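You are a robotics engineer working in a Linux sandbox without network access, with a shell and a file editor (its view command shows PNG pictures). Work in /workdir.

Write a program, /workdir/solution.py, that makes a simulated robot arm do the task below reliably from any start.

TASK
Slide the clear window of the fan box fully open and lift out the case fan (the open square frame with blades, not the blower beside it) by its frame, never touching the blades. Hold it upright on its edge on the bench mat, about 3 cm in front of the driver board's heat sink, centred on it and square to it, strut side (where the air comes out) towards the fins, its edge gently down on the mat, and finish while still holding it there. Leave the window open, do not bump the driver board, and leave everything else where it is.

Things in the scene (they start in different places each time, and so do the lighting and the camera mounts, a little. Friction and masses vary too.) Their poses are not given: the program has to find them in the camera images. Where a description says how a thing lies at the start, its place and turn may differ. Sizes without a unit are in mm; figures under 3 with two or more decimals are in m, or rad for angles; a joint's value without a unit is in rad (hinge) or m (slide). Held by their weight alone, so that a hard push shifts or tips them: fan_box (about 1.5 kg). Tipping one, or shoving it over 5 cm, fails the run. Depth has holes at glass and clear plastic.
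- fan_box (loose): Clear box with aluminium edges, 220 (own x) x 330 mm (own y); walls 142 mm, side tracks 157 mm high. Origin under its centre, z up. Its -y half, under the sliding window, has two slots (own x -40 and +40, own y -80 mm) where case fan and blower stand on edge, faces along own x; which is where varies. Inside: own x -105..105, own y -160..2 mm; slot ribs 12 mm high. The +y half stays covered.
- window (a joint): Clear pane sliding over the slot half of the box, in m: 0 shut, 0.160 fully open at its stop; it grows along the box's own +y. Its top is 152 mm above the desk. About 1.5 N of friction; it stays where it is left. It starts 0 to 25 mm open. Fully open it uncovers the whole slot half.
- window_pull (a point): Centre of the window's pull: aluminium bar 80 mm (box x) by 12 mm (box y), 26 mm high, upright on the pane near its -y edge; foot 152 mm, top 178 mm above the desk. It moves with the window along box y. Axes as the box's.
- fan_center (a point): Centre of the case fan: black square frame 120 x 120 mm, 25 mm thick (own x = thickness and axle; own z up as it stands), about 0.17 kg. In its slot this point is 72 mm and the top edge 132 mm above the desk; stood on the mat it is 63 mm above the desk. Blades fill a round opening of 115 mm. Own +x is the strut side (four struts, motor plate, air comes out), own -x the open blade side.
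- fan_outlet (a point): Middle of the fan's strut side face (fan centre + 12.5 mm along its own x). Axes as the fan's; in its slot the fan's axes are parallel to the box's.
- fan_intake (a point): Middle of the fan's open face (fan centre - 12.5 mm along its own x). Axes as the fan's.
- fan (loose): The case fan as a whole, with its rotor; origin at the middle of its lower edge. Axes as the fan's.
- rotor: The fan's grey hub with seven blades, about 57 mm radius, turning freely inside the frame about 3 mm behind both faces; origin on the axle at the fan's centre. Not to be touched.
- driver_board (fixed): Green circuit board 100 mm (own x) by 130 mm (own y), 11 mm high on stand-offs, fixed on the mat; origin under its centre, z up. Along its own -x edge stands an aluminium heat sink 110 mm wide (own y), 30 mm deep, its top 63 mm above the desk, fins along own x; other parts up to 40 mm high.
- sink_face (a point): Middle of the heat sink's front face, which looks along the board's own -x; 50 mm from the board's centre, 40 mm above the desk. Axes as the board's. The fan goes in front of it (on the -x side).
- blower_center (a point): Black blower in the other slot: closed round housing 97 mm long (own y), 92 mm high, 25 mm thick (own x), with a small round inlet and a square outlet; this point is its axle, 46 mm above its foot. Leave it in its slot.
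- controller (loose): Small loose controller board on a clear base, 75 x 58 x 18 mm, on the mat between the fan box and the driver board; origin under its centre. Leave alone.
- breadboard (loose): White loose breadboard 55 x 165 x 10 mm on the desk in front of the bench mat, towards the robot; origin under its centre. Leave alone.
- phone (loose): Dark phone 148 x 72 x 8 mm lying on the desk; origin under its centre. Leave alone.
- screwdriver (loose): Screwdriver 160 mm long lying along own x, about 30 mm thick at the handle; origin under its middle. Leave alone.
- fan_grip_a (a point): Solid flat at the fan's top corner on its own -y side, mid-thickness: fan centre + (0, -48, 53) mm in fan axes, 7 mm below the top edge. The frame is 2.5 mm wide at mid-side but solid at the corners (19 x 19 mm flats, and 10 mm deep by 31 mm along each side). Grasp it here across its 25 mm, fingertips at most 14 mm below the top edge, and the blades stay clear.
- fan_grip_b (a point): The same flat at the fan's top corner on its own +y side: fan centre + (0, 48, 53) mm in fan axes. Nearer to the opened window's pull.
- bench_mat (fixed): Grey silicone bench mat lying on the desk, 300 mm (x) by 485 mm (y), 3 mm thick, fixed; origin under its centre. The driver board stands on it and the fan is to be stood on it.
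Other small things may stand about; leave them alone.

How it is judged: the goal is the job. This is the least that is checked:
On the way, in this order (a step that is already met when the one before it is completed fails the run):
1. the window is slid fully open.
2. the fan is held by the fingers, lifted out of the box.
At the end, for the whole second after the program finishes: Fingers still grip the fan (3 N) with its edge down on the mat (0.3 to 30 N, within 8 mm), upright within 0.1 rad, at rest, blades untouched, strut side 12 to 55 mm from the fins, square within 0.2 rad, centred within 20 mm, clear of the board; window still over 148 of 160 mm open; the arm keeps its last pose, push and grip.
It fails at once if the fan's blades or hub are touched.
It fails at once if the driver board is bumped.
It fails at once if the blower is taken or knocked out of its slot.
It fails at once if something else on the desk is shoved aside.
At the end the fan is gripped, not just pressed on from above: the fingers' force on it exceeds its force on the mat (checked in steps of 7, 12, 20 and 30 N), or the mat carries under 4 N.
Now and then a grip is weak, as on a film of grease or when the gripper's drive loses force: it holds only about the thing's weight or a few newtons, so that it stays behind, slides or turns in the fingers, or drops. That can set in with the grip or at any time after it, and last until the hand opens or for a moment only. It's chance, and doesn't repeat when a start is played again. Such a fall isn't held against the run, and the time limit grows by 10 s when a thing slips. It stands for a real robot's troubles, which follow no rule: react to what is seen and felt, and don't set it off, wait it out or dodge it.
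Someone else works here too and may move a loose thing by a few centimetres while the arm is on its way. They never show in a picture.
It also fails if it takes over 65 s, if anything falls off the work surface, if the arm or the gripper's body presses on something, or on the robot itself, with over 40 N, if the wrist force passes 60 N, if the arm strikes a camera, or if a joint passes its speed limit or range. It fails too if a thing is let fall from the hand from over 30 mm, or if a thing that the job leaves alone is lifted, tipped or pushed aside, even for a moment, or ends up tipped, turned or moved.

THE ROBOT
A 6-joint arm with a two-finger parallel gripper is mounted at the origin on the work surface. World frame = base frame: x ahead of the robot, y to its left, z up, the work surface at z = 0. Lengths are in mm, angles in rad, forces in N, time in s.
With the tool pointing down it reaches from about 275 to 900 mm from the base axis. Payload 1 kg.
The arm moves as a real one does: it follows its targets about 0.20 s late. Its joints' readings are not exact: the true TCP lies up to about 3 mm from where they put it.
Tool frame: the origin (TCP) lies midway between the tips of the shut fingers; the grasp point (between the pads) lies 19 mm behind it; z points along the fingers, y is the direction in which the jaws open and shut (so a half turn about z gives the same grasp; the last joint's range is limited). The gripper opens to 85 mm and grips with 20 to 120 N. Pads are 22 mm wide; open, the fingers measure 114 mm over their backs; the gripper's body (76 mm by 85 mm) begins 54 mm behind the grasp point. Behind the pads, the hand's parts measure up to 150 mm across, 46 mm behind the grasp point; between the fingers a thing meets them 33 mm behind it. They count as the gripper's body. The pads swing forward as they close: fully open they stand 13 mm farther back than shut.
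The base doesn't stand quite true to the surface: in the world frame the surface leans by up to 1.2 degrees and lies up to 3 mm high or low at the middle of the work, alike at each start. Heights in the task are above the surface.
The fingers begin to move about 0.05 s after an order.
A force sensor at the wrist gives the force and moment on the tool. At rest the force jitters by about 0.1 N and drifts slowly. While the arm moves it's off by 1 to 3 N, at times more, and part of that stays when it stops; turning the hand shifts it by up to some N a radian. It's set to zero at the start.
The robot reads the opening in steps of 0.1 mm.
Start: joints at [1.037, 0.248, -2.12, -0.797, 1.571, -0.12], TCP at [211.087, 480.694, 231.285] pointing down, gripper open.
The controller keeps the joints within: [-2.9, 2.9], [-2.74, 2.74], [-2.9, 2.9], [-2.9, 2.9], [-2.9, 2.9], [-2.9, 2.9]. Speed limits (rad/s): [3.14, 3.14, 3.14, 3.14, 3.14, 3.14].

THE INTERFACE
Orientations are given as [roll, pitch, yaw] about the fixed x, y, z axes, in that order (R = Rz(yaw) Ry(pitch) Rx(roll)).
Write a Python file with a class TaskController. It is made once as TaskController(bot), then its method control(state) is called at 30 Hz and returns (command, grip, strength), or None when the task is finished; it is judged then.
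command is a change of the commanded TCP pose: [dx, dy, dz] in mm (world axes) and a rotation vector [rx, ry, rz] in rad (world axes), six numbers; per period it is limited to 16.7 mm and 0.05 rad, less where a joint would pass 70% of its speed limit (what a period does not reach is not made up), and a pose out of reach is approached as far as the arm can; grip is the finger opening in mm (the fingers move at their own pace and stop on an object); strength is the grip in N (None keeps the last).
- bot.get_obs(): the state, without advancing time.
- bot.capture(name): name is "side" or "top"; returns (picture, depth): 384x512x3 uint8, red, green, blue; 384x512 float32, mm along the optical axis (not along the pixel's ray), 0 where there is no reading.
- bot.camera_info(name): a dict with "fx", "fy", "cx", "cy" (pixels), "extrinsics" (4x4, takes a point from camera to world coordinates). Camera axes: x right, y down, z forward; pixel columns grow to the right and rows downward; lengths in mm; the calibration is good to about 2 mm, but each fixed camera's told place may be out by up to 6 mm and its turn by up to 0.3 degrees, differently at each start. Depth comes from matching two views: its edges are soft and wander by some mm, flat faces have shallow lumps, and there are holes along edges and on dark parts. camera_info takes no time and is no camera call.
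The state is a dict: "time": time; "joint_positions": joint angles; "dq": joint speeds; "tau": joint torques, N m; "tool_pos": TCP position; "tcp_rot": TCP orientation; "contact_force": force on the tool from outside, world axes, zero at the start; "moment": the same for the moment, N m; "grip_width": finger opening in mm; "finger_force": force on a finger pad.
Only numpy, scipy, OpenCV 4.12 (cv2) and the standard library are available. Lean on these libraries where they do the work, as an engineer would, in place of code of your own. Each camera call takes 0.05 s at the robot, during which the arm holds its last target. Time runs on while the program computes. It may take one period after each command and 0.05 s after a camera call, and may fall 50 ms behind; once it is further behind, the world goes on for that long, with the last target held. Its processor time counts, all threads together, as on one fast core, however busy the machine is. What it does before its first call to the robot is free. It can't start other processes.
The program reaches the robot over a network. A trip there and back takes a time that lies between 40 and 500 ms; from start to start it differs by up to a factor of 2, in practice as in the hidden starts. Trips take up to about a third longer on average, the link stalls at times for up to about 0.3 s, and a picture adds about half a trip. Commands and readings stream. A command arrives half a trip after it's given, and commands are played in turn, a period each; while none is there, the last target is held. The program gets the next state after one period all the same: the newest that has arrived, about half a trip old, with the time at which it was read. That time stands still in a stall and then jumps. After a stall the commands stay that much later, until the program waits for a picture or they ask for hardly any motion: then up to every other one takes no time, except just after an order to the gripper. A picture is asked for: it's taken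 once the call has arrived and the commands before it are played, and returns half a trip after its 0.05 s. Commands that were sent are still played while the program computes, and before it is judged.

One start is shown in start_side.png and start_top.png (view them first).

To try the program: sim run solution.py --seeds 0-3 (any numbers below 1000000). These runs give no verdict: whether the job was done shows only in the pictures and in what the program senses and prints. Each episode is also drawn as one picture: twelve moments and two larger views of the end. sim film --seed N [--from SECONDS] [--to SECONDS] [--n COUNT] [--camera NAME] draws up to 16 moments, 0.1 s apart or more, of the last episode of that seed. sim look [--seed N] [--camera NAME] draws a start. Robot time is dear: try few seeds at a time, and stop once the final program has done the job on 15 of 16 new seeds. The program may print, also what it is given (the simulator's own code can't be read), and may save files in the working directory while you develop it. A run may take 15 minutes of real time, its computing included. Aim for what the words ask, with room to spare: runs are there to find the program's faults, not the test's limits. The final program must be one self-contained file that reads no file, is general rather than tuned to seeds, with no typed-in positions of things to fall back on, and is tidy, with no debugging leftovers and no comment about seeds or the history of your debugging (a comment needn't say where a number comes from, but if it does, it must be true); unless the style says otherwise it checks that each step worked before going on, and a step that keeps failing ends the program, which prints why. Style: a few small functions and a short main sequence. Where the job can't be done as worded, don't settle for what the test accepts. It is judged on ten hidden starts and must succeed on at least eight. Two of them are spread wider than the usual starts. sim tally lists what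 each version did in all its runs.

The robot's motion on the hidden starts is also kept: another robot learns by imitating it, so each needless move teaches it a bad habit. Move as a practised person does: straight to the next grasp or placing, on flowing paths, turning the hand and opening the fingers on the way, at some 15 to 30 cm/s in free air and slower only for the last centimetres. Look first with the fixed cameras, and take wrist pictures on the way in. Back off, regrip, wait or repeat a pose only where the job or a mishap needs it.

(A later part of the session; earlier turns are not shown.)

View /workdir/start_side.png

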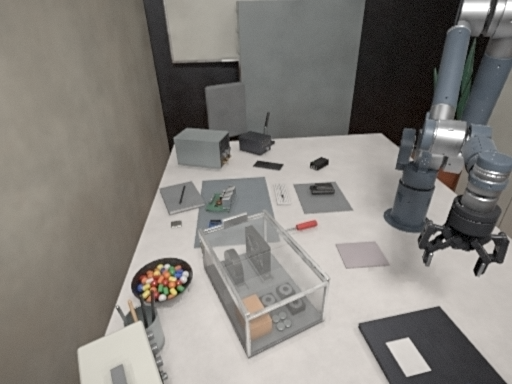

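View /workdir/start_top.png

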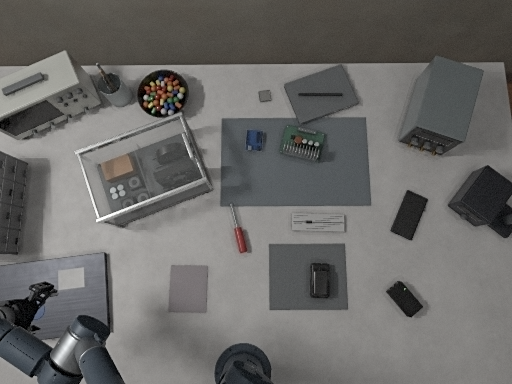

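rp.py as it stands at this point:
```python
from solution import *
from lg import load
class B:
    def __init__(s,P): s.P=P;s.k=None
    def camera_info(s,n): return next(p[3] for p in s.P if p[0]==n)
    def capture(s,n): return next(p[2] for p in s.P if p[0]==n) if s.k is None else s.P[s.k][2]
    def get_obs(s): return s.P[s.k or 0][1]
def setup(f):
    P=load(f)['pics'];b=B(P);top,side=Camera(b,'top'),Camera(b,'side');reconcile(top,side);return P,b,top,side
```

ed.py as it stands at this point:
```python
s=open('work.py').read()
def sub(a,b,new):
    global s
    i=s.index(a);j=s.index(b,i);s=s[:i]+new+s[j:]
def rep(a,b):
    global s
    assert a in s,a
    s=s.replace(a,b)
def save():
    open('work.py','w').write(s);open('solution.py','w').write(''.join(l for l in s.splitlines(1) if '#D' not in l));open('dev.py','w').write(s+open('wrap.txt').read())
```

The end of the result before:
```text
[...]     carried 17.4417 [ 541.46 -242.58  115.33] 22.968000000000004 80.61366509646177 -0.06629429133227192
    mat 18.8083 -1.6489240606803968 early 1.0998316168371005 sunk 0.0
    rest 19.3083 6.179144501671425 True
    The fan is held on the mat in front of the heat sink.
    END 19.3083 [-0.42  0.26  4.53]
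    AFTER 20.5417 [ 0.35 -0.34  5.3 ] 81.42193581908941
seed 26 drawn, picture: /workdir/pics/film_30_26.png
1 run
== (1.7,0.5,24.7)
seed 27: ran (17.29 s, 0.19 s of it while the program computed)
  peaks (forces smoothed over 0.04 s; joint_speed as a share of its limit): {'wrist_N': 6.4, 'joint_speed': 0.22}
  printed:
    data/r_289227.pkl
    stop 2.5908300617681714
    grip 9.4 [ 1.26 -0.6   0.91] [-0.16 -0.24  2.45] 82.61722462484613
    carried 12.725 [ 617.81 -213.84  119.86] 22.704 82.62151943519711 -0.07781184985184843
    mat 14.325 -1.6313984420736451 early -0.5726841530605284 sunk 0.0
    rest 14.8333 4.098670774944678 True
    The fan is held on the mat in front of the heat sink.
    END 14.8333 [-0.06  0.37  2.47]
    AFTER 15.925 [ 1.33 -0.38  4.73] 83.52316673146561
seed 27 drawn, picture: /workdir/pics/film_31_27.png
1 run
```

```bash
cd /workdir; f(){ sed "s/FAULT=None/FAULT=$2/" dev.py > devf.py; echo "== $2"; sim run devf.py --seeds $1 | grep -v -e moved -e nudged -e 'top \['; }; f 28 "(1.7,99,25.15)"; f 29 "(1.7,0.6,25.2)"; python3 -c "
from rp import *
for s,c,T in load('300488')['st'][::3]:
    if 9<s['time']<13: print('%.2f'%s['time'],s['tool_pos'],s['contact_force'],s['moment'],round(s['finger_force'],1),round(s['grip_width'],1))"
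```

```text
== (1.7,99,25.15)
seed 28: ran (19.25 s, 0.17 s of it while the program computed)
  peaks (forces smoothed over 0.04 s; joint_speed as a share of its limit): {'wrist_N': 7.1, 'joint_speed': 0.26}
  printed:
    data/r_309983.pkl
    stop -2.876518377265109
    grip 8.6667 [ 1.41 -0.32  0.97] [-0.21 -0.07  2.2 ] 82.22817916888744
    carried 11.325 [ 509.07 -152.28  182.81] 25.212000000000003 0.0 0.006982070334484539
    held 3 [-3.73 -0.17 -0.   92.27]
    mat 15.5417 None early -6.704988412849325 sunk -4.353915826334131
    The grip on the fan failed; gripping it afresh.
    Stopped: the fan stands neither in a slot nor on the desk, so its frame cannot be gripped.
    END 16.575 [ 0.36 -0.33  0.76]
    AFTER 17.8667 [ 0.03 -0.01 -0.04] 0.0
seed 28 drawn, picture: /workdir/pics/film_32_28.png
1 run
== (1.7,0.6,25.2)
seed 29: ran (19.89 s, 0.19 s of it while the program computed)
  peaks (forces smoothed over 0.04 s; joint_speed as a share of its limit): {'wrist_N': 5.22, 'joint_speed': 0.23}
  printed:
    data/r_314588.pkl
    stop 2.0794050525629846
    grip 9.1917 [ 1.3  -0.41  0.84] [-0.57 -0.11  2.64] 81.46635234821588
    carried 11.75 [ 585.83 -154.73  207.81] 18.084000000000003 0.0 0.0063047943443858
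    The grip on the fan failed; gripping it afresh.
    desk fan 67 220 -2.0607781 64.10035 0.1398921 [  0.3  -13.12  -2.29]
    grip 14.6417 [ 1.31 -0.79  0.83] [-0.48  0.29  2.06] 82.13298205286264
    carried 15.3083 [ 586.36 -167.95  117.73] 22.836000000000002 81.73073950689286 -0.0767557861402162
    mat 16.75 -1.5905880715650447 early 0.8876183259811086 sunk 0.0
    rest 17.275 5.927468061369359 True
    The fan is held on the mat in front of the heat sink.
    END 17.275 [-0.25  0.13  4.34]
    AFTER 18.475 [ 0.72 -0.06  5.2 ] 82.49157886952162
seed 29 drawn, picture: /workdir/pics/film_33_29.png
1 run
9.07 [675.858 192.429 121.796] [ 0.464 -0.373  0.484] [-0.041 -0.044 -0.004] 81.2 22.8
9.18 [675.872 192.395 121.712] [ 0.034 -0.405  1.406] [-0.075  0.088 -0.002] 81.4 22.8
9.27 [675.921 192.404 121.664] [-0.36  -0.621  2.852] [-0.079  0.189  0.01 ] 81.6 22.8
9.38 [675.925 192.361 121.66 ] [-0.071 -0.503  3.229] [-0.068  0.121 -0.001] 81.6 22.8
9.47 [675.892 192.376 121.661] [-0.256 -0.519  3.291] [-0.094  0.132  0.004] 81.6 22.8
9.57 [674.313 192.224 122.164] [ 3.309  0.86  -2.89 ] [ 0.192 -0.885  0.026] 81.1 22.8
9.67 [671.614 191.65  129.686] [ 1.446 -0.236 -3.233] [ 0.057 -0.622 -0.207] 81.1 22.8
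9.78 [672.221 192.033 149.454] [-0.198 -1.187 -1.602] [-0.058 -0.053 -0.003] 81.1 22.8
9.87 [672.247 192.113 168.904] [ 0.742  0.024 -2.802] [-0.069 -0.014 -0.001] 81.1 22.8
9.97 [672.375 192.317 194.494] [ 0.54   0.392 -1.653] [-0.065 -0.019 -0.002] 81.1 22.8
10.07 [672.296 192.34  216.776] [ 0.23  -0.445 -1.831] [-0.073 -0.015  0.001] 81.1 22.8
10.17 [672.079 192.443 241.342] [-0.137  0.495 -1.732] [-0.067 -0.014 -0.006] 81.1 22.8
10.28 [670.847 192.017 267.751] [ 0.512  1.565 -0.82 ] [ 0.007 -0.05  -0.   ] 81.1 22.8
10.37 [667.59  184.437 286.574] [-0.556  0.994 -1.158] [ 0.045 -0.001 -0.006] 81.1 22.8
10.47 [663.714 167.11  301.591] [ 0.194  0.304 -1.09 ] [-0.035 -0.025 -0.002] 81.1 22.8
10.57 [656.337 144.055 309.286] [ 0.015 -0.806 -1.284] [-0.064  0.007 -0.003] 81.1 22.8
10.67 [649.202 123.08  312.287] [-0.318  0.222 -1.57 ] [-0.066 -0.005 -0.001] 81.1 22.8
10.77 [640.897  99.633 313.515] [ 0.493  0.142 -1.656] [-0.08   0.023  0.002] 81.1 22.8
10.88 [633.076  74.175 314.537] [ 0.46  -0.245 -1.478] [-0.075 -0.    -0.004] 81.1 22.8
10.97 [626.447  52.493 314.518] [ 0.531  0.406 -1.44 ] [-0.078  0.01  -0.001] 81.0 22.8
11.07 [618.713  26.991 312.744] [-0.754  0.522 -1.181] [-0.081  0.015 -0.007] 81.1 22.8
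11.18 [611.796   4.03  308.511] [-0.304  0.911 -0.677] [0.009 0.073 0.01 ] 80.7 22.8
11.28 [605.017 -18.576 300.891] [-1.214 -0.469 -1.617] [-0.138  0.037 -0.003] 22.9 24.4
11.38 [598.532 -38.938 290.625] [-0.947  0.301 -2.164] [-0.014  0.094 -0.005] 84.5 22.7
11.47 [594.637 -56.199 279.486] [-1.08  -0.814 -0.554] [-0.168  0.022 -0.009] 84.6 22.7
11.57 [589.373 -72.978 259.135] [-0.272  0.103 -0.805] [-0.087  0.059  0.   ] 84.6 22.7
11.68 [586.186 -85.298 238.371] [ 0.375 -0.369 -0.992] [-0.103  0.048 -0.002] 84.6 22.7
11.78 [583.921 -94.602 215.803] [-0.414 -0.883 -2.182] [-0.092  0.037 -0.008] 84.6 22.7
11.87 [ 582.526 -100.797  194.166] [ 0.421 -0.609 -1.662] [-0.092  0.041  0.003] 84.6 22.7
11.97 [ 581.423 -105.215  170.61 ] [-0.038 -0.329 -1.871] [-0.084  0.038 -0.016] 84.6 22.7
12.07 [ 580.556 -107.571  149.756] [-0.402 -0.545 -2.615] [-0.079  0.037  0.003] 84.6 22.7
12.17 [ 579.977 -108.63   134.53 ] [-0.25  -0.287 -2.416] [-0.067  0.04  -0.003] 84.6 22.7
12.28 [ 580.239 -109.341  125.694] [-0.094  0.389 -2.101] [-0.055  0.043 -0.002] 84.6 22.7
12.37 [ 580.595 -110.436  122.313] [-0.71  -0.128 -0.495] [-0.015  0.088  0.01 ] 84.7 22.7
12.47 [ 581.604 -111.167  121.09 ] [-0.778 -0.086  2.561] [0.226 0.12  0.056] 85.1 22.7
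12.57 [ 581.886 -111.808  120.155] [-1.151 -0.479  5.02 ] [0.305 0.137 0.075] 85.6 22.7
12.68 [ 582.058 -112.173  119.4  ] [-1.64  -1.021  7.048] [0.364 0.127 0.076] 85.9 22.7
12.78 [ 582.401 -112.216  119.081] [-1.655 -0.933  7.638] [0.435 0.137 0.093] 86.0 22.7
12.88 [ 582.617 -112.311  118.852] [-1.725 -0.922  8.192] [0.47  0.142 0.091] 86.0 22.7
12.97 [ 582.678 -112.308  118.735] [-1.747 -0.858  8.304] [0.497 0.142 0.105] 86.1 22.7
```

View /workdir/pics/film_32_28.png

```bash
cd /workdir; sim film --seed 29 --from 10.9 --to 12.4 --n 16; ls pics/part*29*; cp pics/part*_29.png pics/q.png
```

View /workdir/pics/q.png

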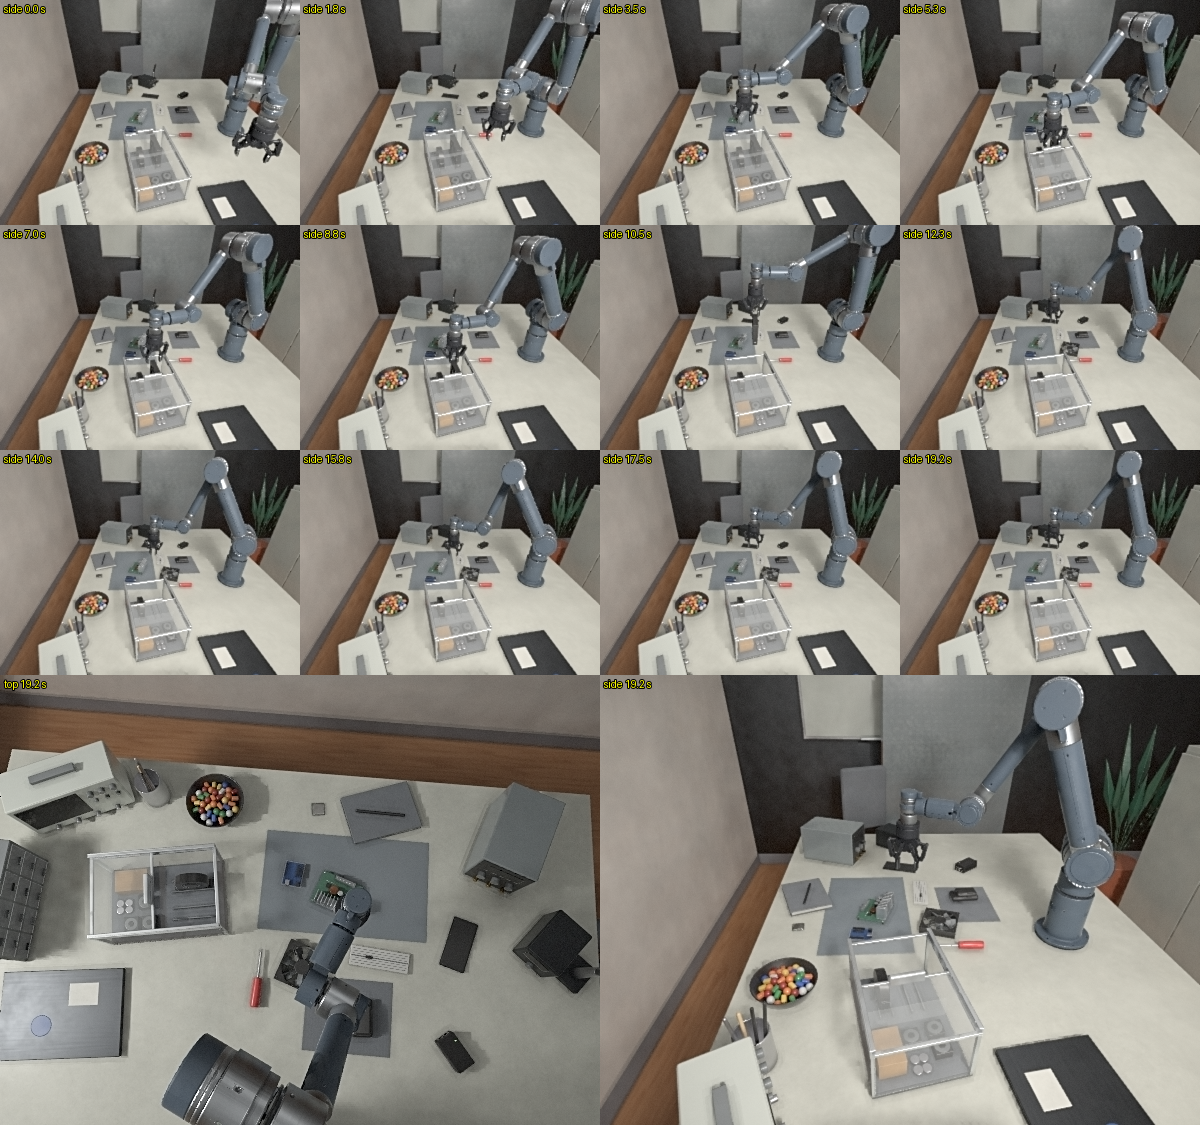

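```text
picture: /workdir/pics/part_1_29.png
pics/part_1_29.png
```

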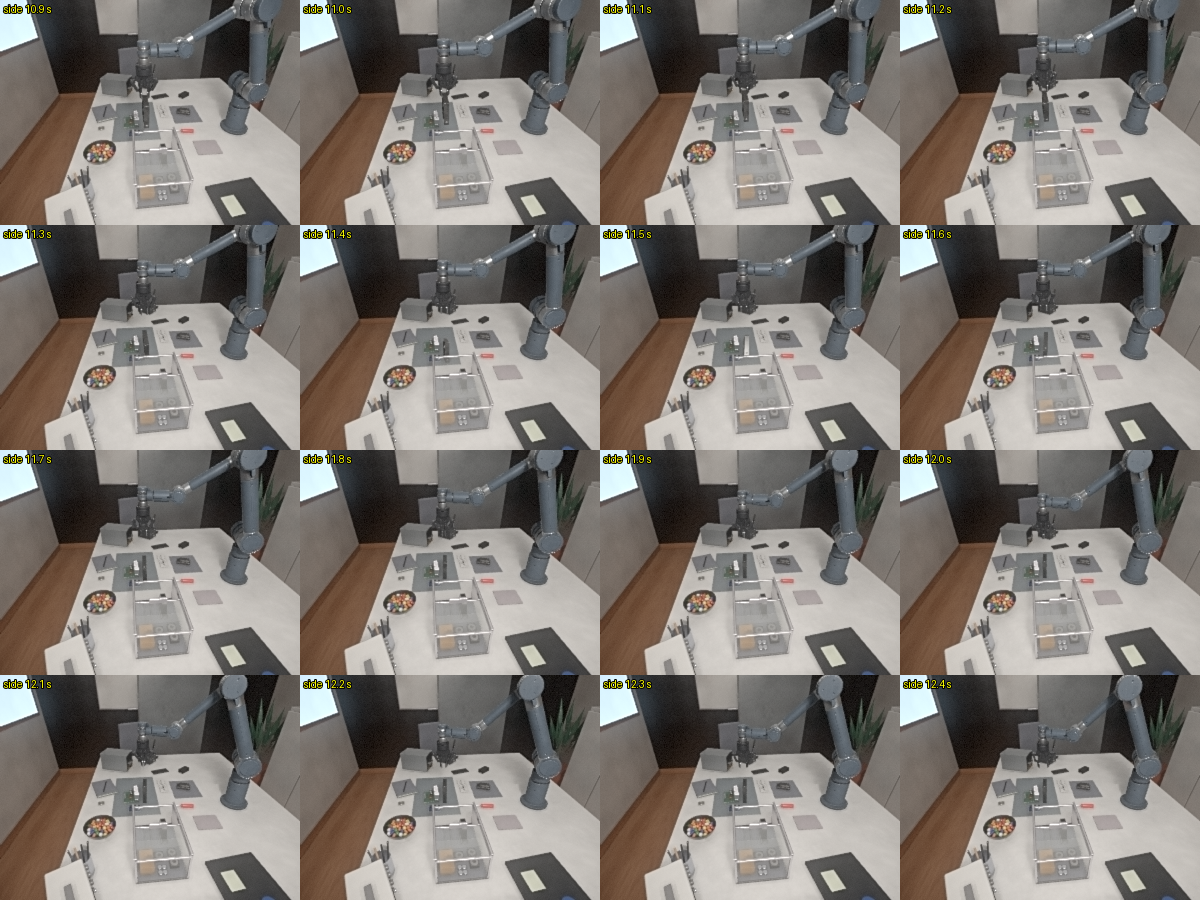

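```bash
cd /workdir; f(){ sed "s/FAULT=None/FAULT=$2/" dev.py > devf.py; echo "== $2"; sim run devf.py --seeds $1 | grep -v -e moved -e nudged -e 'top \['; }; f 30 "(1.5,99,25.0)"
```

```text
== (1.5,99,25.0)
seed 30: ran (26.02 s, 0.17 s of it while the program computed)
  peaks (forces smoothed over 0.04 s; joint_speed as a share of its limit): {'wrist_N': 6.86, 'joint_speed': 0.23}
  printed:
    data/r_292190.pkl
    stop 4.086354876871099
    grip 9.1833 [ 1.37 -1.05  0.72] [-0.43 -0.9   2.6 ] 82.24254515371285
    carried 12.0833 [ 564.09 -236.39  184.51] 24.948 0.0 0.010144172795422766
    held 7 [ 4.72  0.01 -0.   68.42]
    mat 22.2083 None early -6.523388580678322 sunk 32.15167331848613
    The grip on the fan failed; gripping it afresh.
    Stopped: the fan stands neither in a slot nor on the desk, so its frame cannot be gripped.
    END 23.275 [0.15 0.12 0.26]
    AFTER 24.6333 [-0.15 -0.   -0.07] 0.0
seed 30 drawn, picture: /workdir/pics/film_34_30.png
1 run
```

```bash
cd /workdir; python3 -c "
from rp import *
for s,c,T in load('292190')['st']:
    if 10.6<s['time']<12.1: print('%.2f'%s['time'],s['tool_pos'],s['contact_force'],s['moment'],round(s['finger_force'],1),round(s['grip_width'],2))"; sed -n '/- moving/,$p' work.py
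```

```text
10.61 [563.072 144.663 302.027] [-0.065 -0.371 -1.796] [-0.046  0.004 -0.001] 81.8 22.84
10.65 [563.824 135.092 305.486] [-0.444 -0.462 -0.997] [-0.047 -0.023 -0.005] 81.8 22.84
10.68 [564.059 127.187 307.49 ] [-0.724  0.214 -1.059] [-0.062 -0.015 -0.008] 81.8 22.84
10.72 [563.947 119.211 308.698] [-1.004  0.256 -1.861] [-0.058 -0.009 -0.014] 81.8 22.84
10.75 [563.684 111.092 309.431] [-0.438 -0.202 -2.316] [-0.077  0.009 -0.002] 81.8 22.84
10.78 [563.504 102.898 310.121] [-0.17  -1.038 -2.145] [-0.087  0.01  -0.   ] 18.8 24.55
10.82 [563.473  94.951 310.866] [-1.468 -0.765 -1.01 ] [0.027 0.029 0.011] 2.3 24.95
10.85 [563.559  86.904 311.732] [-0.807  0.269 -0.743] [0.047 0.029 0.002] 0.2 24.95
10.88 [563.674  78.838 312.482] [-0.483  0.939 -1.203] [ 0.128 -0.039 -0.017] 1.1 24.95
10.92 [563.709  70.399 312.954] [ 0.141  0.064 -1.51 ] [ 0.031 -0.008 -0.006] 0.5 24.95
10.95 [563.779  62.021 313.441] [ 0.172 -0.08  -1.229] [0.009 0.009 0.01 ] 0.3 24.95
10.98 [563.929  53.612 313.998] [ 0.394 -0.07  -0.902] [-0.023  0.008  0.001] 0.0 24.95
11.02 [564.107  45.345 314.486] [0.266 0.03  0.204] [-0.007  0.001  0.   ] 0.0 24.95
11.05 [564.2    37.065 314.844] [-0.724 -0.337  0.908] [-0.009  0.002 -0.007] 0.0 24.95
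11.08 [564.193  28.813 314.965] [-0.42  -0.176  0.448] [-0.005  0.004  0.002] 0.0 24.95
11.12 [564.132  20.499 314.946] [-0.64   0.019 -0.039] [-0.012  0.002 -0.005] 0.0 24.95
11.14 [564.102  14.278 314.902] [-0.642 -0.463 -0.176] [-0.01   0.009  0.004] 0.0 24.95
11.18 [564.109   3.916 314.924] [-0.273 -0.1   -0.199] [-0.015  0.009 -0.006] 0.0 24.95
11.22 [564.089  -4.403 314.857] [0.144 0.177 0.183] [-0.004  0.001  0.001] 0.0 24.95
11.25 [563.954 -12.695 314.723] [ 0.107 -0.026  0.033] [-0.014 -0.004 -0.009] 0.0 24.95
11.28 [563.666 -20.966 314.738] [-0.212  0.278  0.006] [-0.02   0.    -0.003] 0.0 24.95
11.32 [563.355 -29.176 314.833] [ 0.178 -0.039  0.192] [-0.005  0.002  0.005] 0.0 24.95
11.35 [563.032 -37.416 314.797] [ 0.054 -0.515  0.607] [-0.004  0.012  0.003] 0.0 24.95
11.38 [562.62  -45.501 314.258] [ 0.112 -0.1    1.331] [-0.008 -0.014 -0.006] 0.0 24.95
11.42 [561.955 -53.605 312.896] [-0.205  0.21   1.41 ] [-0.006  0.014  0.006] 0.0 24.95
11.45 [561.35  -61.678 311.211] [-0.446  0.239  0.458] [-0.007  0.021 -0.   ] 0.0 24.95
11.48 [561.051 -69.79  309.631] [-0.345  0.228  0.29 ] [-0.006  0.009  0.002] 0.0 24.95
11.52 [561.056 -77.933 308.318] [-0.527  0.466 -0.203] [-0.003  0.008  0.004] 0.0 24.95
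11.55 [561.239 -86.07  306.982] [-0.344  0.329  0.158] [-0.013  0.006 -0.001] 0.0 24.95
11.58 [561.424 -94.161 305.504] [0.015 0.081 0.001] [-0.016 -0.004 -0.003] 0.0 24.95
11.61 [ 561.518 -100.182  304.129] [ 0.119 -0.238  0.353] [-0.016 -0.002 -0.006] 0.0 24.95
11.65 [ 561.617 -110.091  301.422] [0.464 0.546 0.369] [-0.015  0.003 -0.   ] 0.0 24.95
11.68 [ 561.681 -117.969  298.921] [-0.136  0.387  0.496] [-0.02  -0.    -0.004] 0.0 24.95
11.72 [ 561.734 -125.758  296.165] [0.296 0.663 0.373] [-0.014  0.004 -0.002] 0.0 24.95
11.75 [ 561.81  -133.408  293.132] [0.573 0.746 0.336] [-0.015 -0.002  0.005] 0.0 24.95
11.78 [ 561.93  -140.963  289.832] [-0.244  0.436  0.821] [-0.014  0.006 -0.01 ] 0.0 24.95
11.82 [ 562.115 -148.345  286.264] [-0.998  0.433  0.991] [-0.014  0.008  0.003] 0.0 24.95
11.85 [ 562.428 -155.654  282.531] [-0.606  0.264  0.103] [-0.017  0.014 -0.   ] 0.0 24.95
11.88 [ 562.839 -162.804  278.604] [-1.051  0.411  0.385] [-0.023  0.008 -0.006] 0.0 24.95
11.92 [ 563.416 -169.779  274.54 ] [-1.859  0.698 -0.024] [-0.022  0.013  0.001] 0.0 24.95
11.95 [ 564.077 -176.569  270.195] [-0.632  0.034 -0.255] [-0.021 -0.005  0.003] 0.0 24.95
11.98 [ 564.54  -183.025  265.377] [0.315 0.202 0.938] [-0.029 -0.002  0.002] 0.0 24.95
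12.02 [ 564.722 -189.106  259.859] [-0.493 -0.33   0.478] [-0.036 -0.001 -0.001] 0.0 24.95
12.05 [ 564.782 -194.736  253.786] [-0.662 -0.226  0.645] [-0.041 -0.003 -0.   ] 0.0 24.95
12.08 [ 564.744 -200.074  247.279] [0.191 0.385 1.201] [-0.035  0.003  0.005] 0.0 24.95
# ---------------------------------------------------------------- moving

class Arm:
    """Keeps the commanded pose and turns paths into commands."""

    def __init__(self, state):
        self.state, self.recent = state, deque([state], 12)
        self.target, self.opening, self.strength = tool_pose(state), OPENING, STRENGTH
        self.empty_twist = 0.0

    def update(self, state):
        if state["time"] > self.state["time"]:
            self.state = state
            self.recent.append(state)

    @property
    def pose(self):
        return tool_pose(self.state)

    @property
    def force(self):
        return np.asarray(self.state["contact_force"])

    @property
    def twist(self):
        """Recent moment about the jaws' axis in N m, less the part that accelerates the hand."""
        sideways, jaws = self.pose[:3, :2].T
        t, y, moment = np.array([(s["time"], sideways @ s["tool_pos"], jaws @ s["moment"]) for s in self.recent]).T
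        accel = 2 * np.polyfit(t - t[0], y, 2)[0]
        return np.average(moment, weights=np.hanning(len(t) + 2)[1:-1]) + 1.25e-4 * accel

    @property
    def holding(self):
        return 20 < self.state["grip_width"] < 30

    @property
    def firm(self):
        return self.holding and self.state["finger_force"] > STRENGTH / 3

    def step(self, T):
        turn = Rotation.from_matrix(T[:3, :3] @ self.target[:3, :3].T).as_rotvec()
        shift, self.target = (T - self.target)[:3, 3], T
        return np.r_[shift, turn], self.opening, self.strength

    def wait(self, seconds, until=lambda: False):
        end = self.state["time"] + seconds
        while self.state["time"] < end:
            yield self.step(self.target)
            if until():
                return

    def sync(self):
        """Take the pose the arm comes to rest at as the commanded one; at the start it sags below it."""
        yield from self.wait(1.0, lambda: abs(np.asarray(self.state["dq"])).max() < 0.012)
        self.target = self.pose

    def move(self, *poses, speed=250, accel=600, straight=(0, 0), until=lambda: False):
        """Move to the last pose, rounding the corners at the others. False if `until` cut it short.

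        The hand keeps its orientation over the first and last `straight` mm of the way.
        """
        corners, k = [T[:3, 3] for T in (self.target, *poses)], min(2, len(poses))
        knots = np.r_[[0] * k, np.linspace(0, 1, len(corners) - k + 1), [1] * k]
        path = BSpline(knots, corners, k)(np.linspace(0, 1, 200))
        along = np.r_[0, np.cumsum(norm(np.diff(path, axis=0), axis=1))]
        ends = Rotation.from_matrix([self.target[:3, :3], poses[-1][:3, :3]])
        length = max(along[-1], speed * (ends[0].inv() * ends[1]).magnitude(), 0.1)  # turns at most 1 rad/s
        speed = min(speed, np.sqrt(accel * length))
        ramp = np.hanning(int(1.3 * speed / accel / DT) + 3)[1:-1]
        done = np.cumsum(np.convolve(np.ones(int(length / speed / DT) + 1), ramp))
        done /= done[-1]
        turned = np.interp(done * length, [straight[0], length - straight[1]], [0, 1])
        for share, R in zip(done, Slerp([0, 1], ends)(turned).as_matrix()):
            if until():
                return False
            T = frame(*(np.interp(share * along[-1], along, c) for c in path.T))
            T[:3, :3] = R
            yield self.step(T)
        return True

    def feel(self, direction, reach, speed):
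        """Creep until the resistance rises by 1 N or passes 5 N. Returns its earlier value, or None."""
        start, felt = self.target[:3, 3], {}
        for _ in range(int((reach / speed + 2) / DT)):
            sent, gone = (self.target[:3, 3] - start) @ direction, (self.pose[:3, 3] - start) @ direction
            if gone > -2:
                felt[self.state["time"]] = -self.force @ direction
            forces = list(felt.values())
            if len(forces) > 4 and min(forces[-2:]) > min(np.median(forces[:-2]) + 1, 5):
                yield self.step(frame(*(direction * (gone - sent))) @ self.target)
                return np.median(forces[:-2])
            if gone > reach - 0.5:
                break
            may_advance = sent < min(reach, max(gone, 0) + 0.45 * speed)  # not blindly through a stall
            yield self.step(frame(*(direction * speed * DT * may_advance)) @ self.target)
        return None


# ---------------------------------------------------------------- the job

def push_pull(arm, side, box, pull):
    """Dip behind the pull and push it to its stop with the sides of the fingers. False if blocked."""
    stop = PULL_OPEN - PULL_REACH
    yield from arm.move(hand(box, 0, pull - 36, 161), hand(box, 0, pull - PULL_REACH - 5, 161), speed=150)
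    if not (yield from arm.move(hand(box, 0, stop - 12, 161), speed=160, until=lambda: norm(arm.force) > 15)):
        return False
    if (yield from arm.feel(box[:3, 1], reach=26, speed=15)) is not None:
        # Where the stop is felt tells how far the cameras and the arm disagree.
        error = to_local(box, arm.pose[:3, 3])[1] - stop
        print("stop", error)  #D
        side.correct(frame(*box[:3, 1] * np.clip(error, -8, 8)))
    return True


def open_window(arm, side):
    """Slide the window fully open, and end above the fan's corner with a fresh picture."""
    box = find_box(side)
    for _ in range(TRIES):
        yield from arm.move(hand(box, 0, find_pull(side, box) - 35, 200))
        before, box = box, find_box(side.look())
        pull, fan = find_pull(side, box), darker_slot(side, box)
        yield from arm.sync()
        print("moved", (box - before)[:3, 3])  #D
        if distance(box @ frame(y=pull), before @ frame(y=pull)) > 8:
            continue  # someone has moved the box
        if (yield from push_pull(arm, side, box, pull)):
            yield from arm.move(grasp(fan, 45))
        before = box  #D
        box = find_box(side.look())
        print("nudged+corr", (box - before)[:3, 3], "pull", find_pull(side, box))  #D
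        if find_pull(side, box) > PULL_OPEN - 6:
            return
        yield from arm.move(frame(z=40) @ arm.target)
    raise Failure("the window does not slide fully open")


def grip_corner(arm, fan):
    """Grip the fan's solid corner. True if the grip is firm and as wide as the frame."""
    def blocked():
        return norm(arm.force) > 10

    yield from arm.move(grasp(fan, 28), grasp(fan), speed=100, until=blocked)
    yield from arm.wait(1.0, lambda: distance(arm.pose, arm.target) < 4 or blocked())
    if blocked():
        return False
    arm.opening, arm.strength, arm.empty_twist = 0, STRENGTH, arm.twist
    yield from arm.wait(1.0, lambda: arm.firm)
    yield from arm.wait(0.1)
    print("grip", arm.state["time"], (arm.pose - arm.target)[:3, 3], arm.force, arm.state["finger_force"])  #D
    return arm.firm


def carry(arm, fan, place):
    """Bring the fan to just above its place, stopping higher if it has slipped. False if it stays behind."""
    x, y, z = to_local(place, fan[:3, 3])
    in_box = z > (SLOT_Z - PLACE[2]) / 2
    rise = 200 if in_box or abs(x) > 15 or abs(y) > 150 else 22

    def interrupted():
        if in_box and distance(arm.target, grasp(fan)) < 140:
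            return not arm.firm
        if rise > 80 and distance(arm.target, grasp(place)) < 80:
            # Held upright by a corner, the fan twists the hand with its weight.
            return not arm.firm or arm.twist - arm.empty_twist > -0.04
        return not arm.holding

    path = grasp(fan, 0.6 * rise), grasp(fan, rise), grasp(place, rise), grasp(place, CREEP)
    yield from arm.move(*path, straight=(0.75 * rise, 0.4 * rise), until=interrupted)
    print("carried", arm.state["time"], arm.target[:3, 3], arm.state["grip_width"], arm.state["finger_force"], arm.twist - arm.empty_twist)  #D
    if in_box and distance(arm.target, grasp(fan)) < 140:
        yield from arm.move(grasp(fan, min(height(arm.target, fan), 22)), until=lambda: not arm.holding)
        yield from arm.move(grasp(fan), speed=30, until=lambda: not arm.holding or arm.force[2] > 4)
        return False
    return arm.holding


def roll_onto_edge(arm, place, spoke, droop):
    """Lead a fan that stands on a corner, at the end of `spoke` from the fingers, down onto its edge."""
    corner = to_local(place, arm.target[:3, 3]) + spoke
    arc = [hand(place, *corner - to_world(frame(roll=a), spoke)) for a in np.linspace(0, droop - 0.04, 8)[1:]]
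    arm.strength = LIGHT_STRENGTH
    yield from arm.move(*arc, speed=60,
                        until=lambda: norm(arm.force) > 25 or not arm.holding or height(arm.target, place) < 2)
    yield from arm.wait(0.2)
    print("rolled", height(arm.target, place), arm.force)  #D


def rest_on_mat(arm, hanging):
    """See that the fan's edge stays on the mat with a few newtons."""
    for _ in range(8):
        yield from arm.wait(0.5, lambda: not arm.firm)
        pressing = arm.force[2] - hanging
        print("rest", arm.state["time"], pressing, arm.firm)  #D
        if 3 < pressing < 12 or not arm.firm:
            return arm.firm
        yield arm.step(frame(z=0.4 if pressing > 5 else -0.4) @ arm.target)
    return False


def set_down(arm, side, place):
    """Lower the fan onto the mat. True if it ends upright at its place, firmly held."""
    droop = 0
    if height(arm.target, place) > CREEP + 1:
        yield from arm.wait(0.3)
        droop = find_droop(side.look())
    spoke = to_world(frame(roll=-droop), np.subtract([0, 60, -60], GRIP))
    sunk = -spoke[2] - GRIP[2] - 60
    if height(arm.target, place) > CREEP + 1:
        yield from arm.move(grasp(place, sunk + 2 * CREEP), speed=120, until=lambda: not arm.holding)
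    if not arm.holding:
        return False
    hanging = yield from arm.feel(-place[:3, 2], reach=height(arm.target, place) + CREEP, speed=6)
    early = height(arm.pose, place)
    print("mat", arm.state["time"], hanging, "early", early, "sunk", sunk)  #D
    if droop > 0.1 and early > 10:
        yield from roll_onto_edge(arm, place, spoke, droop)
    return hanging is not None and early < 6 and (yield from rest_on_mat(arm, hanging))


def let_go(arm):
    """Open the fingers and rise clear of the fan."""
    arm.opening = OPENING
    yield from arm.wait(1.5, lambda: arm.state["grip_width"] > OPENING - 5)
    yield from arm.move(frame(z=max(165 - arm.target[2, 3], 0)) @ arm.target)


def job(bot, arm):
    top, side = Camera(bot, "top"), Camera(bot, "side")
    reconcile(top, side)
    board_on_desk = inv(side.desk) @ find_board(top)
    yield from open_window(arm, side)
    place = side.desk @ board_on_desk @ frame(*PLACE)
    for _ in range(TRIES):
        fan = find_fan(side)
        if ((yield from grip_corner(arm, fan)) and (yield from carry(arm, fan, place))
                and (yield from set_down(arm, side, place))):
            print("The fan is held on the mat in front of the heat sink.")
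            return
        print("The grip on the fan failed; gripping it afresh.")
        yield from let_go(arm)
        side.look()
    raise Failure("the grip on the fan keeps failing")


class TaskController:
    def __init__(self, bot):
        self.arm = Arm(bot.get_obs())
        self.commands = job(bot, self.arm)

    def control(self, state):
        self.arm.update(state)
        try:
            return next(self.commands, None)
        except Failure as why:
            print(f"Stopped: {why}.")
            return None
```

```bash
cd /workdir; python3 - <<'E'
from ed import *
sub('    def interrupted():','    path = grasp','''    twists = []

    def within_walls():
        return in_box and distance(arm.target, grasp(fan)) < 140

    def interrupted():
        # Held upright by a corner, the fan twists the hand with its weight; less so once it droops.
        if distance(arm.pose, grasp(fan)) > 120:
            twists.append(arm.empty_twist - arm.twist)
        if twists and distance(arm.target, grasp(place)) < 80:
            return not arm.firm or twists[-1] < max(0.04, 0.8 * np.percentile(twists, 70))
        return not (arm.firm if within_walls() else arm.holding)

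''')
rep('else 22\n\n    twists','else 22\n    twists')
rep('    if in_box and distance(arm.target, grasp(fan)) < 140:\n        yield','    if within_walls():\n        yield')
rep('''        length = max(along[-1], speed * (ends[0].inv() * ends[1]).magnitude(), 0.1)  # turns at most 1 rad/s
''','''        angle = (ends[0].inv() * ends[1]).magnitude()
        length = max(along[-1], sum(straight) + speed * angle, 0.1)  # turns at 1 rad/s at most
''')
rep('''    yield from arm.move(hand(box, 0, pull - 36, 161), hand(box, 0, pull - PULL_REACH - 5, 161), speed=150)
    if not (yield from arm.move(hand(box, 0, stop - 12, 161), speed=160, until=lambda: norm(arm.force) > 15)):
        return False
''','''    for ys in ([pull - 36, pull - PULL_REACH - 5], [stop - 12]):
        if not (yield from arm.move(*(hand(box, 0, y, 161) for y in ys), speed=160, until=lambda: arm.blocked)):
            return False
''')
rep('''    def step(self''','''    @property
    def blocked(self):
        return norm(self.force) > 14

    def step(self''')
rep('''    def blocked():
        return norm(arm.force) > 10

''','')
rep('until=blocked','until=lambda: arm.blocked');rep('or blocked())','or arm.blocked)');rep('if blocked():','if arm.blocked:')
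save()
E
cat > v9.py <<'E'
from rp import *
import glob
for f in sorted(glob.glob('data/r_*')):
    f=f[7:-4];L=load(f)['st'];arm=Arm(L[0][0]);g=None;tw=[];r=[];e=None;up=0
    for s,c,T in L:
        arm.update(s)
        if e is None and c is not None and c[1]==0: e=arm.twist;g=arm.pose
        if g is not None and distance(arm.pose,g)>120:
            tw.append(e-arm.twist)
            if T[2,3]<190: r.append(tw[-1]/np.percentile(tw,70))
            if T[2,3]<121: break
    if r: print(f,'%.3f %.2f'%(np.percentile(tw,70),min(r)),end=' | ')
E
python3 v9.py; echo
cat dev.py - > devf.py <<'E'
_g=grip_corner;_n=[0,0]
def grip_corner(arm,fan):
    _n[0]+=1
    if _n[0]==1:
        T=fan@frame(*GRIP)@frame(roll=.38)@frame(*-np.array(GRIP))
        yield from arm.move(frame(z=45)@grasp(T));yield from arm.move(grasp(T),speed=80);yield from arm.wait(.4)
        arm.opening,arm.empty_twist=0,arm.twist
        yield from arm.wait(.6)
        return True
    return (yield from _g(arm,fan))
_fb=find_box
def find_box(s):
    _n[1]+=1
    return _fb(s)@(frame(15,-25) if _n[1]==2 else np.eye(4))
E
sim run devf.py --seeds 31
```

```text
278380 0.079 1.01 | 283179 0.067 0.97 | 285203 0.080 0.94 | 285729 0.075 0.92 | 285836 0.088 0.90 | 288684 0.073 0.98 | 289227 0.073 0.99 | 289261 0.098 0.98 | 292190 0.001 -2.08 | 296160 0.081 0.96 | 298055 0.106 0.98 | 298992 0.063 0.92 | 300488 0.069 0.93 | 300956 0.071 1.01 | 309565 0.076 0.99 | 309983 0.080 -0.14 | 310350 0.062 0.99 | 310384 0.080 0.97 | 310670 0.066 1.01 | 311963 0.081 0.98 | 312578 0.076 0.95 | 314588 0.033 0.00 | 314788 0.063 0.99 | 315049 0.000 -66.75 | 316518 0.065 0.96 | 
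seed 31: ran (26.48 s, 0.18 s of it while the program computed)
  peaks (forces smoothed over 0.04 s; joint_speed as a share of its limit): {'wrist_N': 16.15, 'joint_speed': 0.27}
  printed:
    data/r_290058.pkl
    moved [-6.94 28.25 -0.11]
    moved [0.17 0.06 0.  ]
    stop 2.1998597290827826
    nudged+corr [1.82 4.82 0.02] pull 7.425884246826172
    top [0, 138] [ -0.29 -13.83  58.99] -49.177773 -51.677772521972656
    carried 13.7 [ 535.56 -157.84  184.46] 22.836000000000002 81.66881865166943 0.08242766589714443
    held 332 [-0.46 -1.69  2.25 20.56]
    mat 17.375 -1.8290408151866655 early 31.339379958856213 sunk 31.049971660817818
    rolled 4.5713309432164095 [-3.63 -2.54 15.75]
    The grip on the fan failed; gripping it afresh.
    desk fan 78 274 -0.291146 52.520298 0.0019243542 [  4.34 -13.01  -1.85]
    grip 21.175 [ 0.22 -0.24  1.03] [-0.84  0.04  3.29] 83.09169977903366
    carried 21.9583 [ 536.31 -164.2   118.54] 22.572000000000003 82.43163318140432 -0.07429237349070922
    mat 23.4083 -1.814480142894157 early 0.9931985444209843 sunk 0.0
    rest 23.9083 7.51329075710939 True
    The fan is held on the mat in front of the heat sink.
    END 23.9083 [-0.66  0.21  5.7 ]
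    AFTER 25.075 [-0.59  0.26  5.87] 83.35839249193668
seed 31 drawn, picture: /workdir/pics/film_35_31.png
1 run
```

```bash
cd /workdir; python3 - <<'E'
from ed import *
sub('    if within_walls():\n        yield','def roll_onto','''    if not within_walls():
        return arm.holding
    if height(arm.target, fan) > 30:
        yield from put_back(arm, fan)
    return False


''')
rep('def carry(','''def put_back(arm, fan):
    """Lower a slipping fan into its slot again, unless it has left the fingers."""
    def lost():
        return not arm.holding

    yield from arm.move(grasp(fan, 22), until=lost)
    yield from arm.wait(0.25, lost)
    yield from arm.move(grasp(fan), speed=30, until=lambda: lost() or arm.force[2] > 4)


def carry(''')
rep('''    yield from arm.wait(1.5, lambda: arm.state["grip_width"] > OPENING - 5)
''','''    yield from arm.wait(1.5, lambda: not arm.holding)
''')
save()
E
f(){ sed "s/FAULT=None/FAULT=$2/" dev.py > devf.py; echo "== $2"; sim run devf.py --seeds $1 | grep -v -e moved -e nudged -e 'top \['; }; f 32 "(0.3,99,25.0)"; sed -n '1,/- moving/p' solution.py; grep -n print solution.py
```

```text
== (0.3,99,25.0)
seed 32: ran (21.06 s, 0.18 s of it while the program computed)
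  peaks (forces smoothed over 0.04 s; joint_speed as a share of its limit): {'wrist_N': 6.8, 'joint_speed': 0.24}
  printed:
    data/r_304176.pkl
    stop -2.5012822967219055
    grip 8.9917 [ 1.27 -0.39  0.75] [ 0.27 -0.55  1.67] 82.46428705053404
    carried 9.3917 [585.18 301.73 155.83] 24.816000000000003 11.011761703994125 -0.18424357487927065
    The grip on the fan failed; gripping it afresh.
    grip 13.1417 [ 1.28 -0.33  0.76] [ 0.33 -0.31  1.26] 81.77495398325846
    carried 16.6 [ 585.15 -157.71  118.28] 22.704 81.42335909418762 -0.08936843654195209
    mat 17.875 -1.586643401663439 early 1.6755550124633487 sunk 0.0
    rest 18.4083 6.5366355118691 True
    The fan is held on the mat in front of the heat sink.
    END 18.4083 [-0.2  -0.13  4.95]
    AFTER 19.6333 [ 0.11 -0.2   5.21] 82.31101783923805
seed 32 drawn, picture: /workdir/pics/film_36_32.png
1 run
"""Open the fan box, lift out the case fan and hold it on the mat in front of the heat sink.

Lengths are in mm and poses are 4x4 matrices. Every step that moves the arm is a generator
which yields one command per control period.
"""
from collections import deque

import cv2
import numpy as np
from numpy.linalg import inv, norm
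from scipy import ndimage
from scipy.interpolate import BSpline
from scipy.optimize import least_squares, minimize
from scipy.spatial.transform import Rotation, Slerp

DT = 1 / 30
SLOTS_X, SLOT_Y, SLOT_Z = (-40, 40), -80, 72  # fan centre in the box
PLACE = (-50 - 30 - 12.5, 0, 63)              # fan centre before the board, 30 mm from the fins
GRIP = (0, -48, 48)                           # fingertips on the fan's solid corner
PULL_OPEN = 7                                 # box y of the pull with the window at its stop
PULL_REACH = 6 + 11                           # half the pull plus half a pad
CREEP = 7                                     # last stretch above the mat, done by feel
OPENING = 52
STRENGTH, LIGHT_STRENGTH = 80, 20             # N
TRIES = 4


class Failure(Exception):
    """A step could not be done; the text says why."""


# ---------------------------------------------------------------- geometry

def frame(x=0.0, y=0.0, z=0.0, yaw=0.0, roll=0.0):
    T = np.eye(4)
    T[:3, :3] = Rotation.from_euler("xz", [roll, yaw]).as_matrix()
    T[:3, 3] = x, y, z
    return T


def hand(T, x, y, z):
    """Tool pose at a point of frame T, pointing down, jaws along T's x."""
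    return T @ frame(x, y, z, np.pi / 2, np.pi)


def grasp(fan, above=0.0):
    return hand(fan @ frame(z=above), *GRIP)


def height(tool, fan):
    """How far the tool is above its grasp on the fan."""
    return to_local(fan, tool[:3, 3])[2] - GRIP[2]


def tool_pose(state):
    T = frame(*state["tool_pos"])
    T[:3, :3] = Rotation.from_euler("xyz", state["tcp_rot"]).as_matrix()
    return T


def distance(A, B):
    return norm(A[:3, 3] - B[:3, 3])


def to_world(T, points):
    return np.asarray(points) @ T[:3, :3].T + T[:3, 3]


def to_local(T, points):
    return (np.asarray(points) - T[:3, 3]) @ T[:3, :3]


def inside(points, low, high):
    return points[((points > low) & (points < high)).all(-1)]


def grid(xs, ys, z):
    x, y = np.meshgrid(xs, ys)
    return np.dstack([x, y, np.full(x.shape, z)])


def mode(values, width):
    """Middle of the densest cluster of values."""
    v = np.sort(values)
    ends = np.searchsorted(v, v + width)
    first = np.argmax(ends - np.arange(len(v)))
    return float(v[first:ends[first]].mean())


def largest_blob(mask):
    count, labels, stats, _ = cv2.connectedComponentsWithStats(np.uint8(mask))
    return labels == (1 + np.argmax(stats[1:, cv2.CC_STAT_AREA]) if count > 1 else -1)


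# ---------------------------------------------------------------- seeing

class Camera:
    """A fixed camera, the desk's frame as it sees it, and its latest picture with the tool's pose."""

    def __init__(self, bot, name):
        info = bot.camera_info(name)
        self.bot, self.name = bot, name
        self.K = np.array([[info["fx"], 0, info["cx"]], [0, info["fy"], info["cy"]], [0, 0, 1]])
        self.pose = np.array(info["extrinsics"], float)
        self.look()
        v, u = np.indices(self.depth.shape)
        self.rays = cv2.transform(np.float32(np.dstack([u, v])), inv(self.K))
        self.desk = find_desk(self)

    def look(self):
        self.rgb, self.depth = self.bot.capture(self.name)
        self.tool = tool_pose(self.bot.get_obs())
        return self

    def correct(self, T):
        self.pose, self.desk = T @ self.pose, T @ self.desk

    def cloud(self, T):
        """Every pixel's point in frame T, NaN where there is no depth."""
        depth = np.where(self.depth > 0, self.depth, np.float32("nan"))
        return cv2.transform(self.rays * depth[..., None], (inv(T) @ self.pose)[:3])

    def sample(self, image, T, points):
        """The image's values where a grid of points of frame T appears."""
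        uvw = to_local(self.pose, to_world(T, points)) @ self.K.T
        return cv2.remap(image, np.float32(uvw[..., :2] / uvw[..., 2:]), None, cv2.INTER_LINEAR)


def find_desk(cam):
    p = inside(cam.cloud(np.eye(4))[::4, ::4], [100, -600, -35], [900, 600, 35])
    A, flat = np.c_[p[:, :2], np.ones(len(p))], np.ones(len(p), bool)
    for tolerance in (10, 6, 4, 3, 3):
        plane = np.linalg.lstsq(A[flat], p[flat, 2], rcond=None)[0]
        flat = abs(A @ plane - p[:, 2]) < tolerance
    desk = frame(z=plane[2])
    desk[:3, :3] = Rotation.from_rotvec([plane[1], -plane[0], 0]).as_matrix()
    return desk


def find_tracks(cam):
    """Frame midway between the box's side tracks, which border the largest hole in the depth."""
    cloud = cam.cloud(cam.desk)
    hole = largest_blob(cv2.erode(np.uint8(cam.depth == 0), np.ones((9, 9))))
    rim = cloud[(cv2.dilate(np.uint8(hole), np.ones((21, 21))) > 0) & (abs(cloud[..., 2] - 152) < 12)]
    if len(rim) < 50:
        raise Failure("the fan box is not to be seen")
    middle = np.r_[np.percentile(rim[:, :2], [5, 95], axis=0).mean(0), 0]
    p = inside(cloud[abs(cloud[..., 2] - 155) < 7] - middle, [-260, -340, 0], [260, 220, 200])

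    def across(yaw):
        return p[:, :2] @ [np.cos(yaw), np.sin(yaw)]

    yaws = np.arange(-1.0, 1.0, 0.02)
    counts = np.array([np.histogram(across(yaw), 200, (-200, 200))[0] for yaw in yaws], float)
    counts = ndimage.gaussian_filter1d(counts, 1.5)
    pairs = counts[:, :-105] * counts[:, 105:]  # two lines 210 mm apart, in bins of 2 mm
    i, j = np.unravel_index(pairs.argmax(), pairs.shape)
    x, yaw = least_squares(lambda q: abs(across(q[1]) - q[0]) - 105, [2 * j - 94, yaws[i]],
                           loss="arctan", f_scale=6, x_scale=[1, 0.01]).x
    return cam.desk @ frame(*middle, yaw) @ frame(x)


def find_box(side):
    tracks = find_tracks(side)
    end_rail = inside(side.cloud(tracks), [-90, -30, 133], [90, 260, 147])
    if len(end_rail) < 15:
        raise Failure("the end of the fan box is not to be seen")
    return tracks @ frame(y=mode(end_rail[:, 1], 7) - 163)


def find_pull(cam, box):
    """Box y of the pull's centre: the side camera sees its +y face, the top camera its top."""
    p = inside(cam.cloud(box), [-35, -230, 162 if cam.name == "side" else 168], [35, 60, 182])
    if len(p) < 12:
        raise Failure("the window's pull is not to be seen")
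    return mode(p[:, 1], 6) - 6 if cam.name == "side" else mode(p[:, 1], 16)


def reconcile(top, side):
    """Average out the two cameras' mounting errors, so that they agree on the desk and the pull."""
    seen = [T @ frame(y=find_pull(cam, T), z=165) for cam, T in ((top, find_tracks(top)), (side, find_box(side)))]
    mean = np.mean(seen, axis=0)
    mean[:3, :3] = Rotation.from_matrix([T[:3, :3] for T in seen]).mean().as_matrix()
    # At mid reach the desk is known to lie nearer to z = 0 than the cameras can tell.
    mean[2, 3] -= 0.6 * np.mean([to_world(cam.desk, [590, 0, 0])[2] for cam in (top, side)])
    for cam, T in zip((top, side), seen):
        cam.correct(mean @ inv(T))


def find_board(top):
    """Fit the shape of the board's bare green surface to the top picture."""
    r, g, b = cv2.split(np.float32(top.rgb))
    green = np.maximum((g - (r + b) / 2) / (g + 10), 0)
    cloud = top.cloud(top.desk)
    patch = cloud[largest_blob((cv2.blur(green, (3, 3)) > 0.08) & (abs(cloud[..., 2] - 16) < 18))]
    if len(patch) < 60:
        raise Failure("the driver board is not to be seen")
    points = grid(np.arange(-70, 71, 2), np.arange(-84, 85, 2), 14)
    x, y = points[..., 0], points[..., 1]
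    parts = (x < -10) & (abs(y) < 57) | (x < 16) & (abs(y + 8) < 42) | (x > 38) & (abs(y) < 33)
    template = ndimage.gaussian_filter(np.float32((abs(x) < 51) & (abs(y) < 65) & ~parts), 2)

    def pose(q):
        return top.desk @ frame(q[0], q[1], yaw=np.radians(q[2])) @ frame(-18)

    def misfit(q):
        return -cv2.matchTemplate(top.sample(green, pose(q), points), template, cv2.TM_CCOEFF_NORMED)[0, 0]

    q = min((np.r_[patch[:, :2].mean(0), degrees] for degrees in range(-88, 89, 8)), key=misfit)
    fit = minimize(misfit, q, method="Nelder-Mead", options={"initial_simplex": q + 5 * np.eye(4, 3), "xatol": 0.2})
    if fit.fun > -0.6:
        raise Failure("the green patch does not look like the driver board")
    return pose(fit.x)


def darker_slot(side, box):
    """The slot where, through the shut window, something dark reaches the fan's height."""
    grey = cv2.cvtColor(side.rgb, cv2.COLOR_RGB2GRAY)
    corner = grid(np.arange(-7, 8, 2), np.arange(-54, -30, 3), 60)
    return min((box @ frame(x, SLOT_Y, SLOT_Z) for x in SLOTS_X), key=lambda T: side.sample(grey, T, corner).mean())


def find_fan_in_box(side, box):
    """The fan's pose from its top edge, which stands above the blower's; None if it is in neither slot."""
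    slots = [box @ frame(x, SLOT_Y, SLOT_Z) for x in SLOTS_X]
    tops = [inside(side.cloud(T), [-16, -76, 53], [16, 20, 65]) for T in slots]
    slot, top = max(zip(slots, tops), key=lambda pair: len(pair[1]))
    if len(top) < 60:
        return None
    ys = np.percentile(top[:, 1], 3) + np.arange(-10, 6, 0.5)
    grey = side.sample(side.rgb, slot, grid(np.arange(-8, 9, 2), ys, 60)).mean((1, 2))
    corner = ys[ndimage.gaussian_filter1d(grey, 4, order=1).argmin()]
    return slot @ frame(np.median(top[:, 0]), corner + 60)


def fit_fan(points, pose, guesses, prior):
    """The q for which the fan's faces at pose(q) best match the points; `prior` weights pull q to zero."""
    def gaps(q):
        return np.r_[(abs(to_local(pose(q), points)) - [12.5, 60, 60]).max(1), np.repeat(q * prior, 20)]

    best = min(np.array(guesses, float), key=lambda q: abs(gaps(q)).clip(0, 12).sum())
    return least_squares(gaps, best, loss="arctan", f_scale=5, max_nfev=15).x


def jaw_frame(cam):
    """Level frame at the fingertips with x along the jaws: the axes of a fan held upright."""
    T = inv(cam.desk) @ cam.tool
    return cam.desk @ frame(*T[:3, 3], yaw=np.arctan2(T[1, 1], T[0, 1]))


def find_droop(side):
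    """The angle by which the held fan has turned about the pads, its +y side sinking."""
    jaws = jaw_frame(side)
    floor = 12 - to_local(side.desk, jaws[:3, 3])[2]
    p = inside(side.cloud(jaws), [-18, -40, floor], [18, 140, 25])
    p = p[norm(p[:, 1:], axis=1) > 25]

    def pose(q):
        return frame(q[0], roll=-np.radians(q[3])) @ frame(0, q[1] - GRIP[1], q[2] - GRIP[2])

    q = fit_fan(p, pose, [(0, 0, 0, degrees) for degrees in range(0, 71, 5)], [0, 0.2, 0.2, 0])
    return max(np.radians(q[3]), 0)


def find_fan_on_desk(side, box):
    """The pose of the fan standing on its edge near the hand; None if it does not."""
    ground = jaw_frame(side) @ frame(z=-to_local(side.desk, side.tool[:3, 3])[2])
    cloud = side.cloud(ground)
    near = (norm(cloud[..., :2], axis=2) < 220) & (side.cloud(box)[..., 1] < -200)
    top = cloud[largest_blob(near & (abs(cloud[..., 2] - 121) < 8))]
    if len(top) < 30:
        return None
    dx, dy, x, y = cv2.fitLine(top[:, :2], cv2.DIST_HUBER, 0, 0.01, 0.01).ravel()
    guess = ground @ frame(x, y, PLACE[2], -np.arctan(dx / dy))
    p = inside(side.cloud(guess), [-20, -45, -45], [20, 95, 68])
    q = fit_fan(p, lambda q: frame(*q), [(0, shift, 0) for shift in range(-30, 31, 5)], [0, 0, 0.25])
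    return guess @ frame(q[0], q[1])


def find_fan(side):
    box = find_box(side)
    for find in (find_fan_in_box, find_fan_on_desk):
        if (fan := find(side, box)) is not None:
            return fan
    raise Failure("the fan stands neither in a slot nor on the desk, so its frame cannot be gripped")


# ---------------------------------------------------------------- moving
531:            print("The fan is held on the mat in front of the heat sink.")
533:        print("The grip on the fan failed; gripping it afresh.")
549:            print(f"Stopped: {why}.")
```

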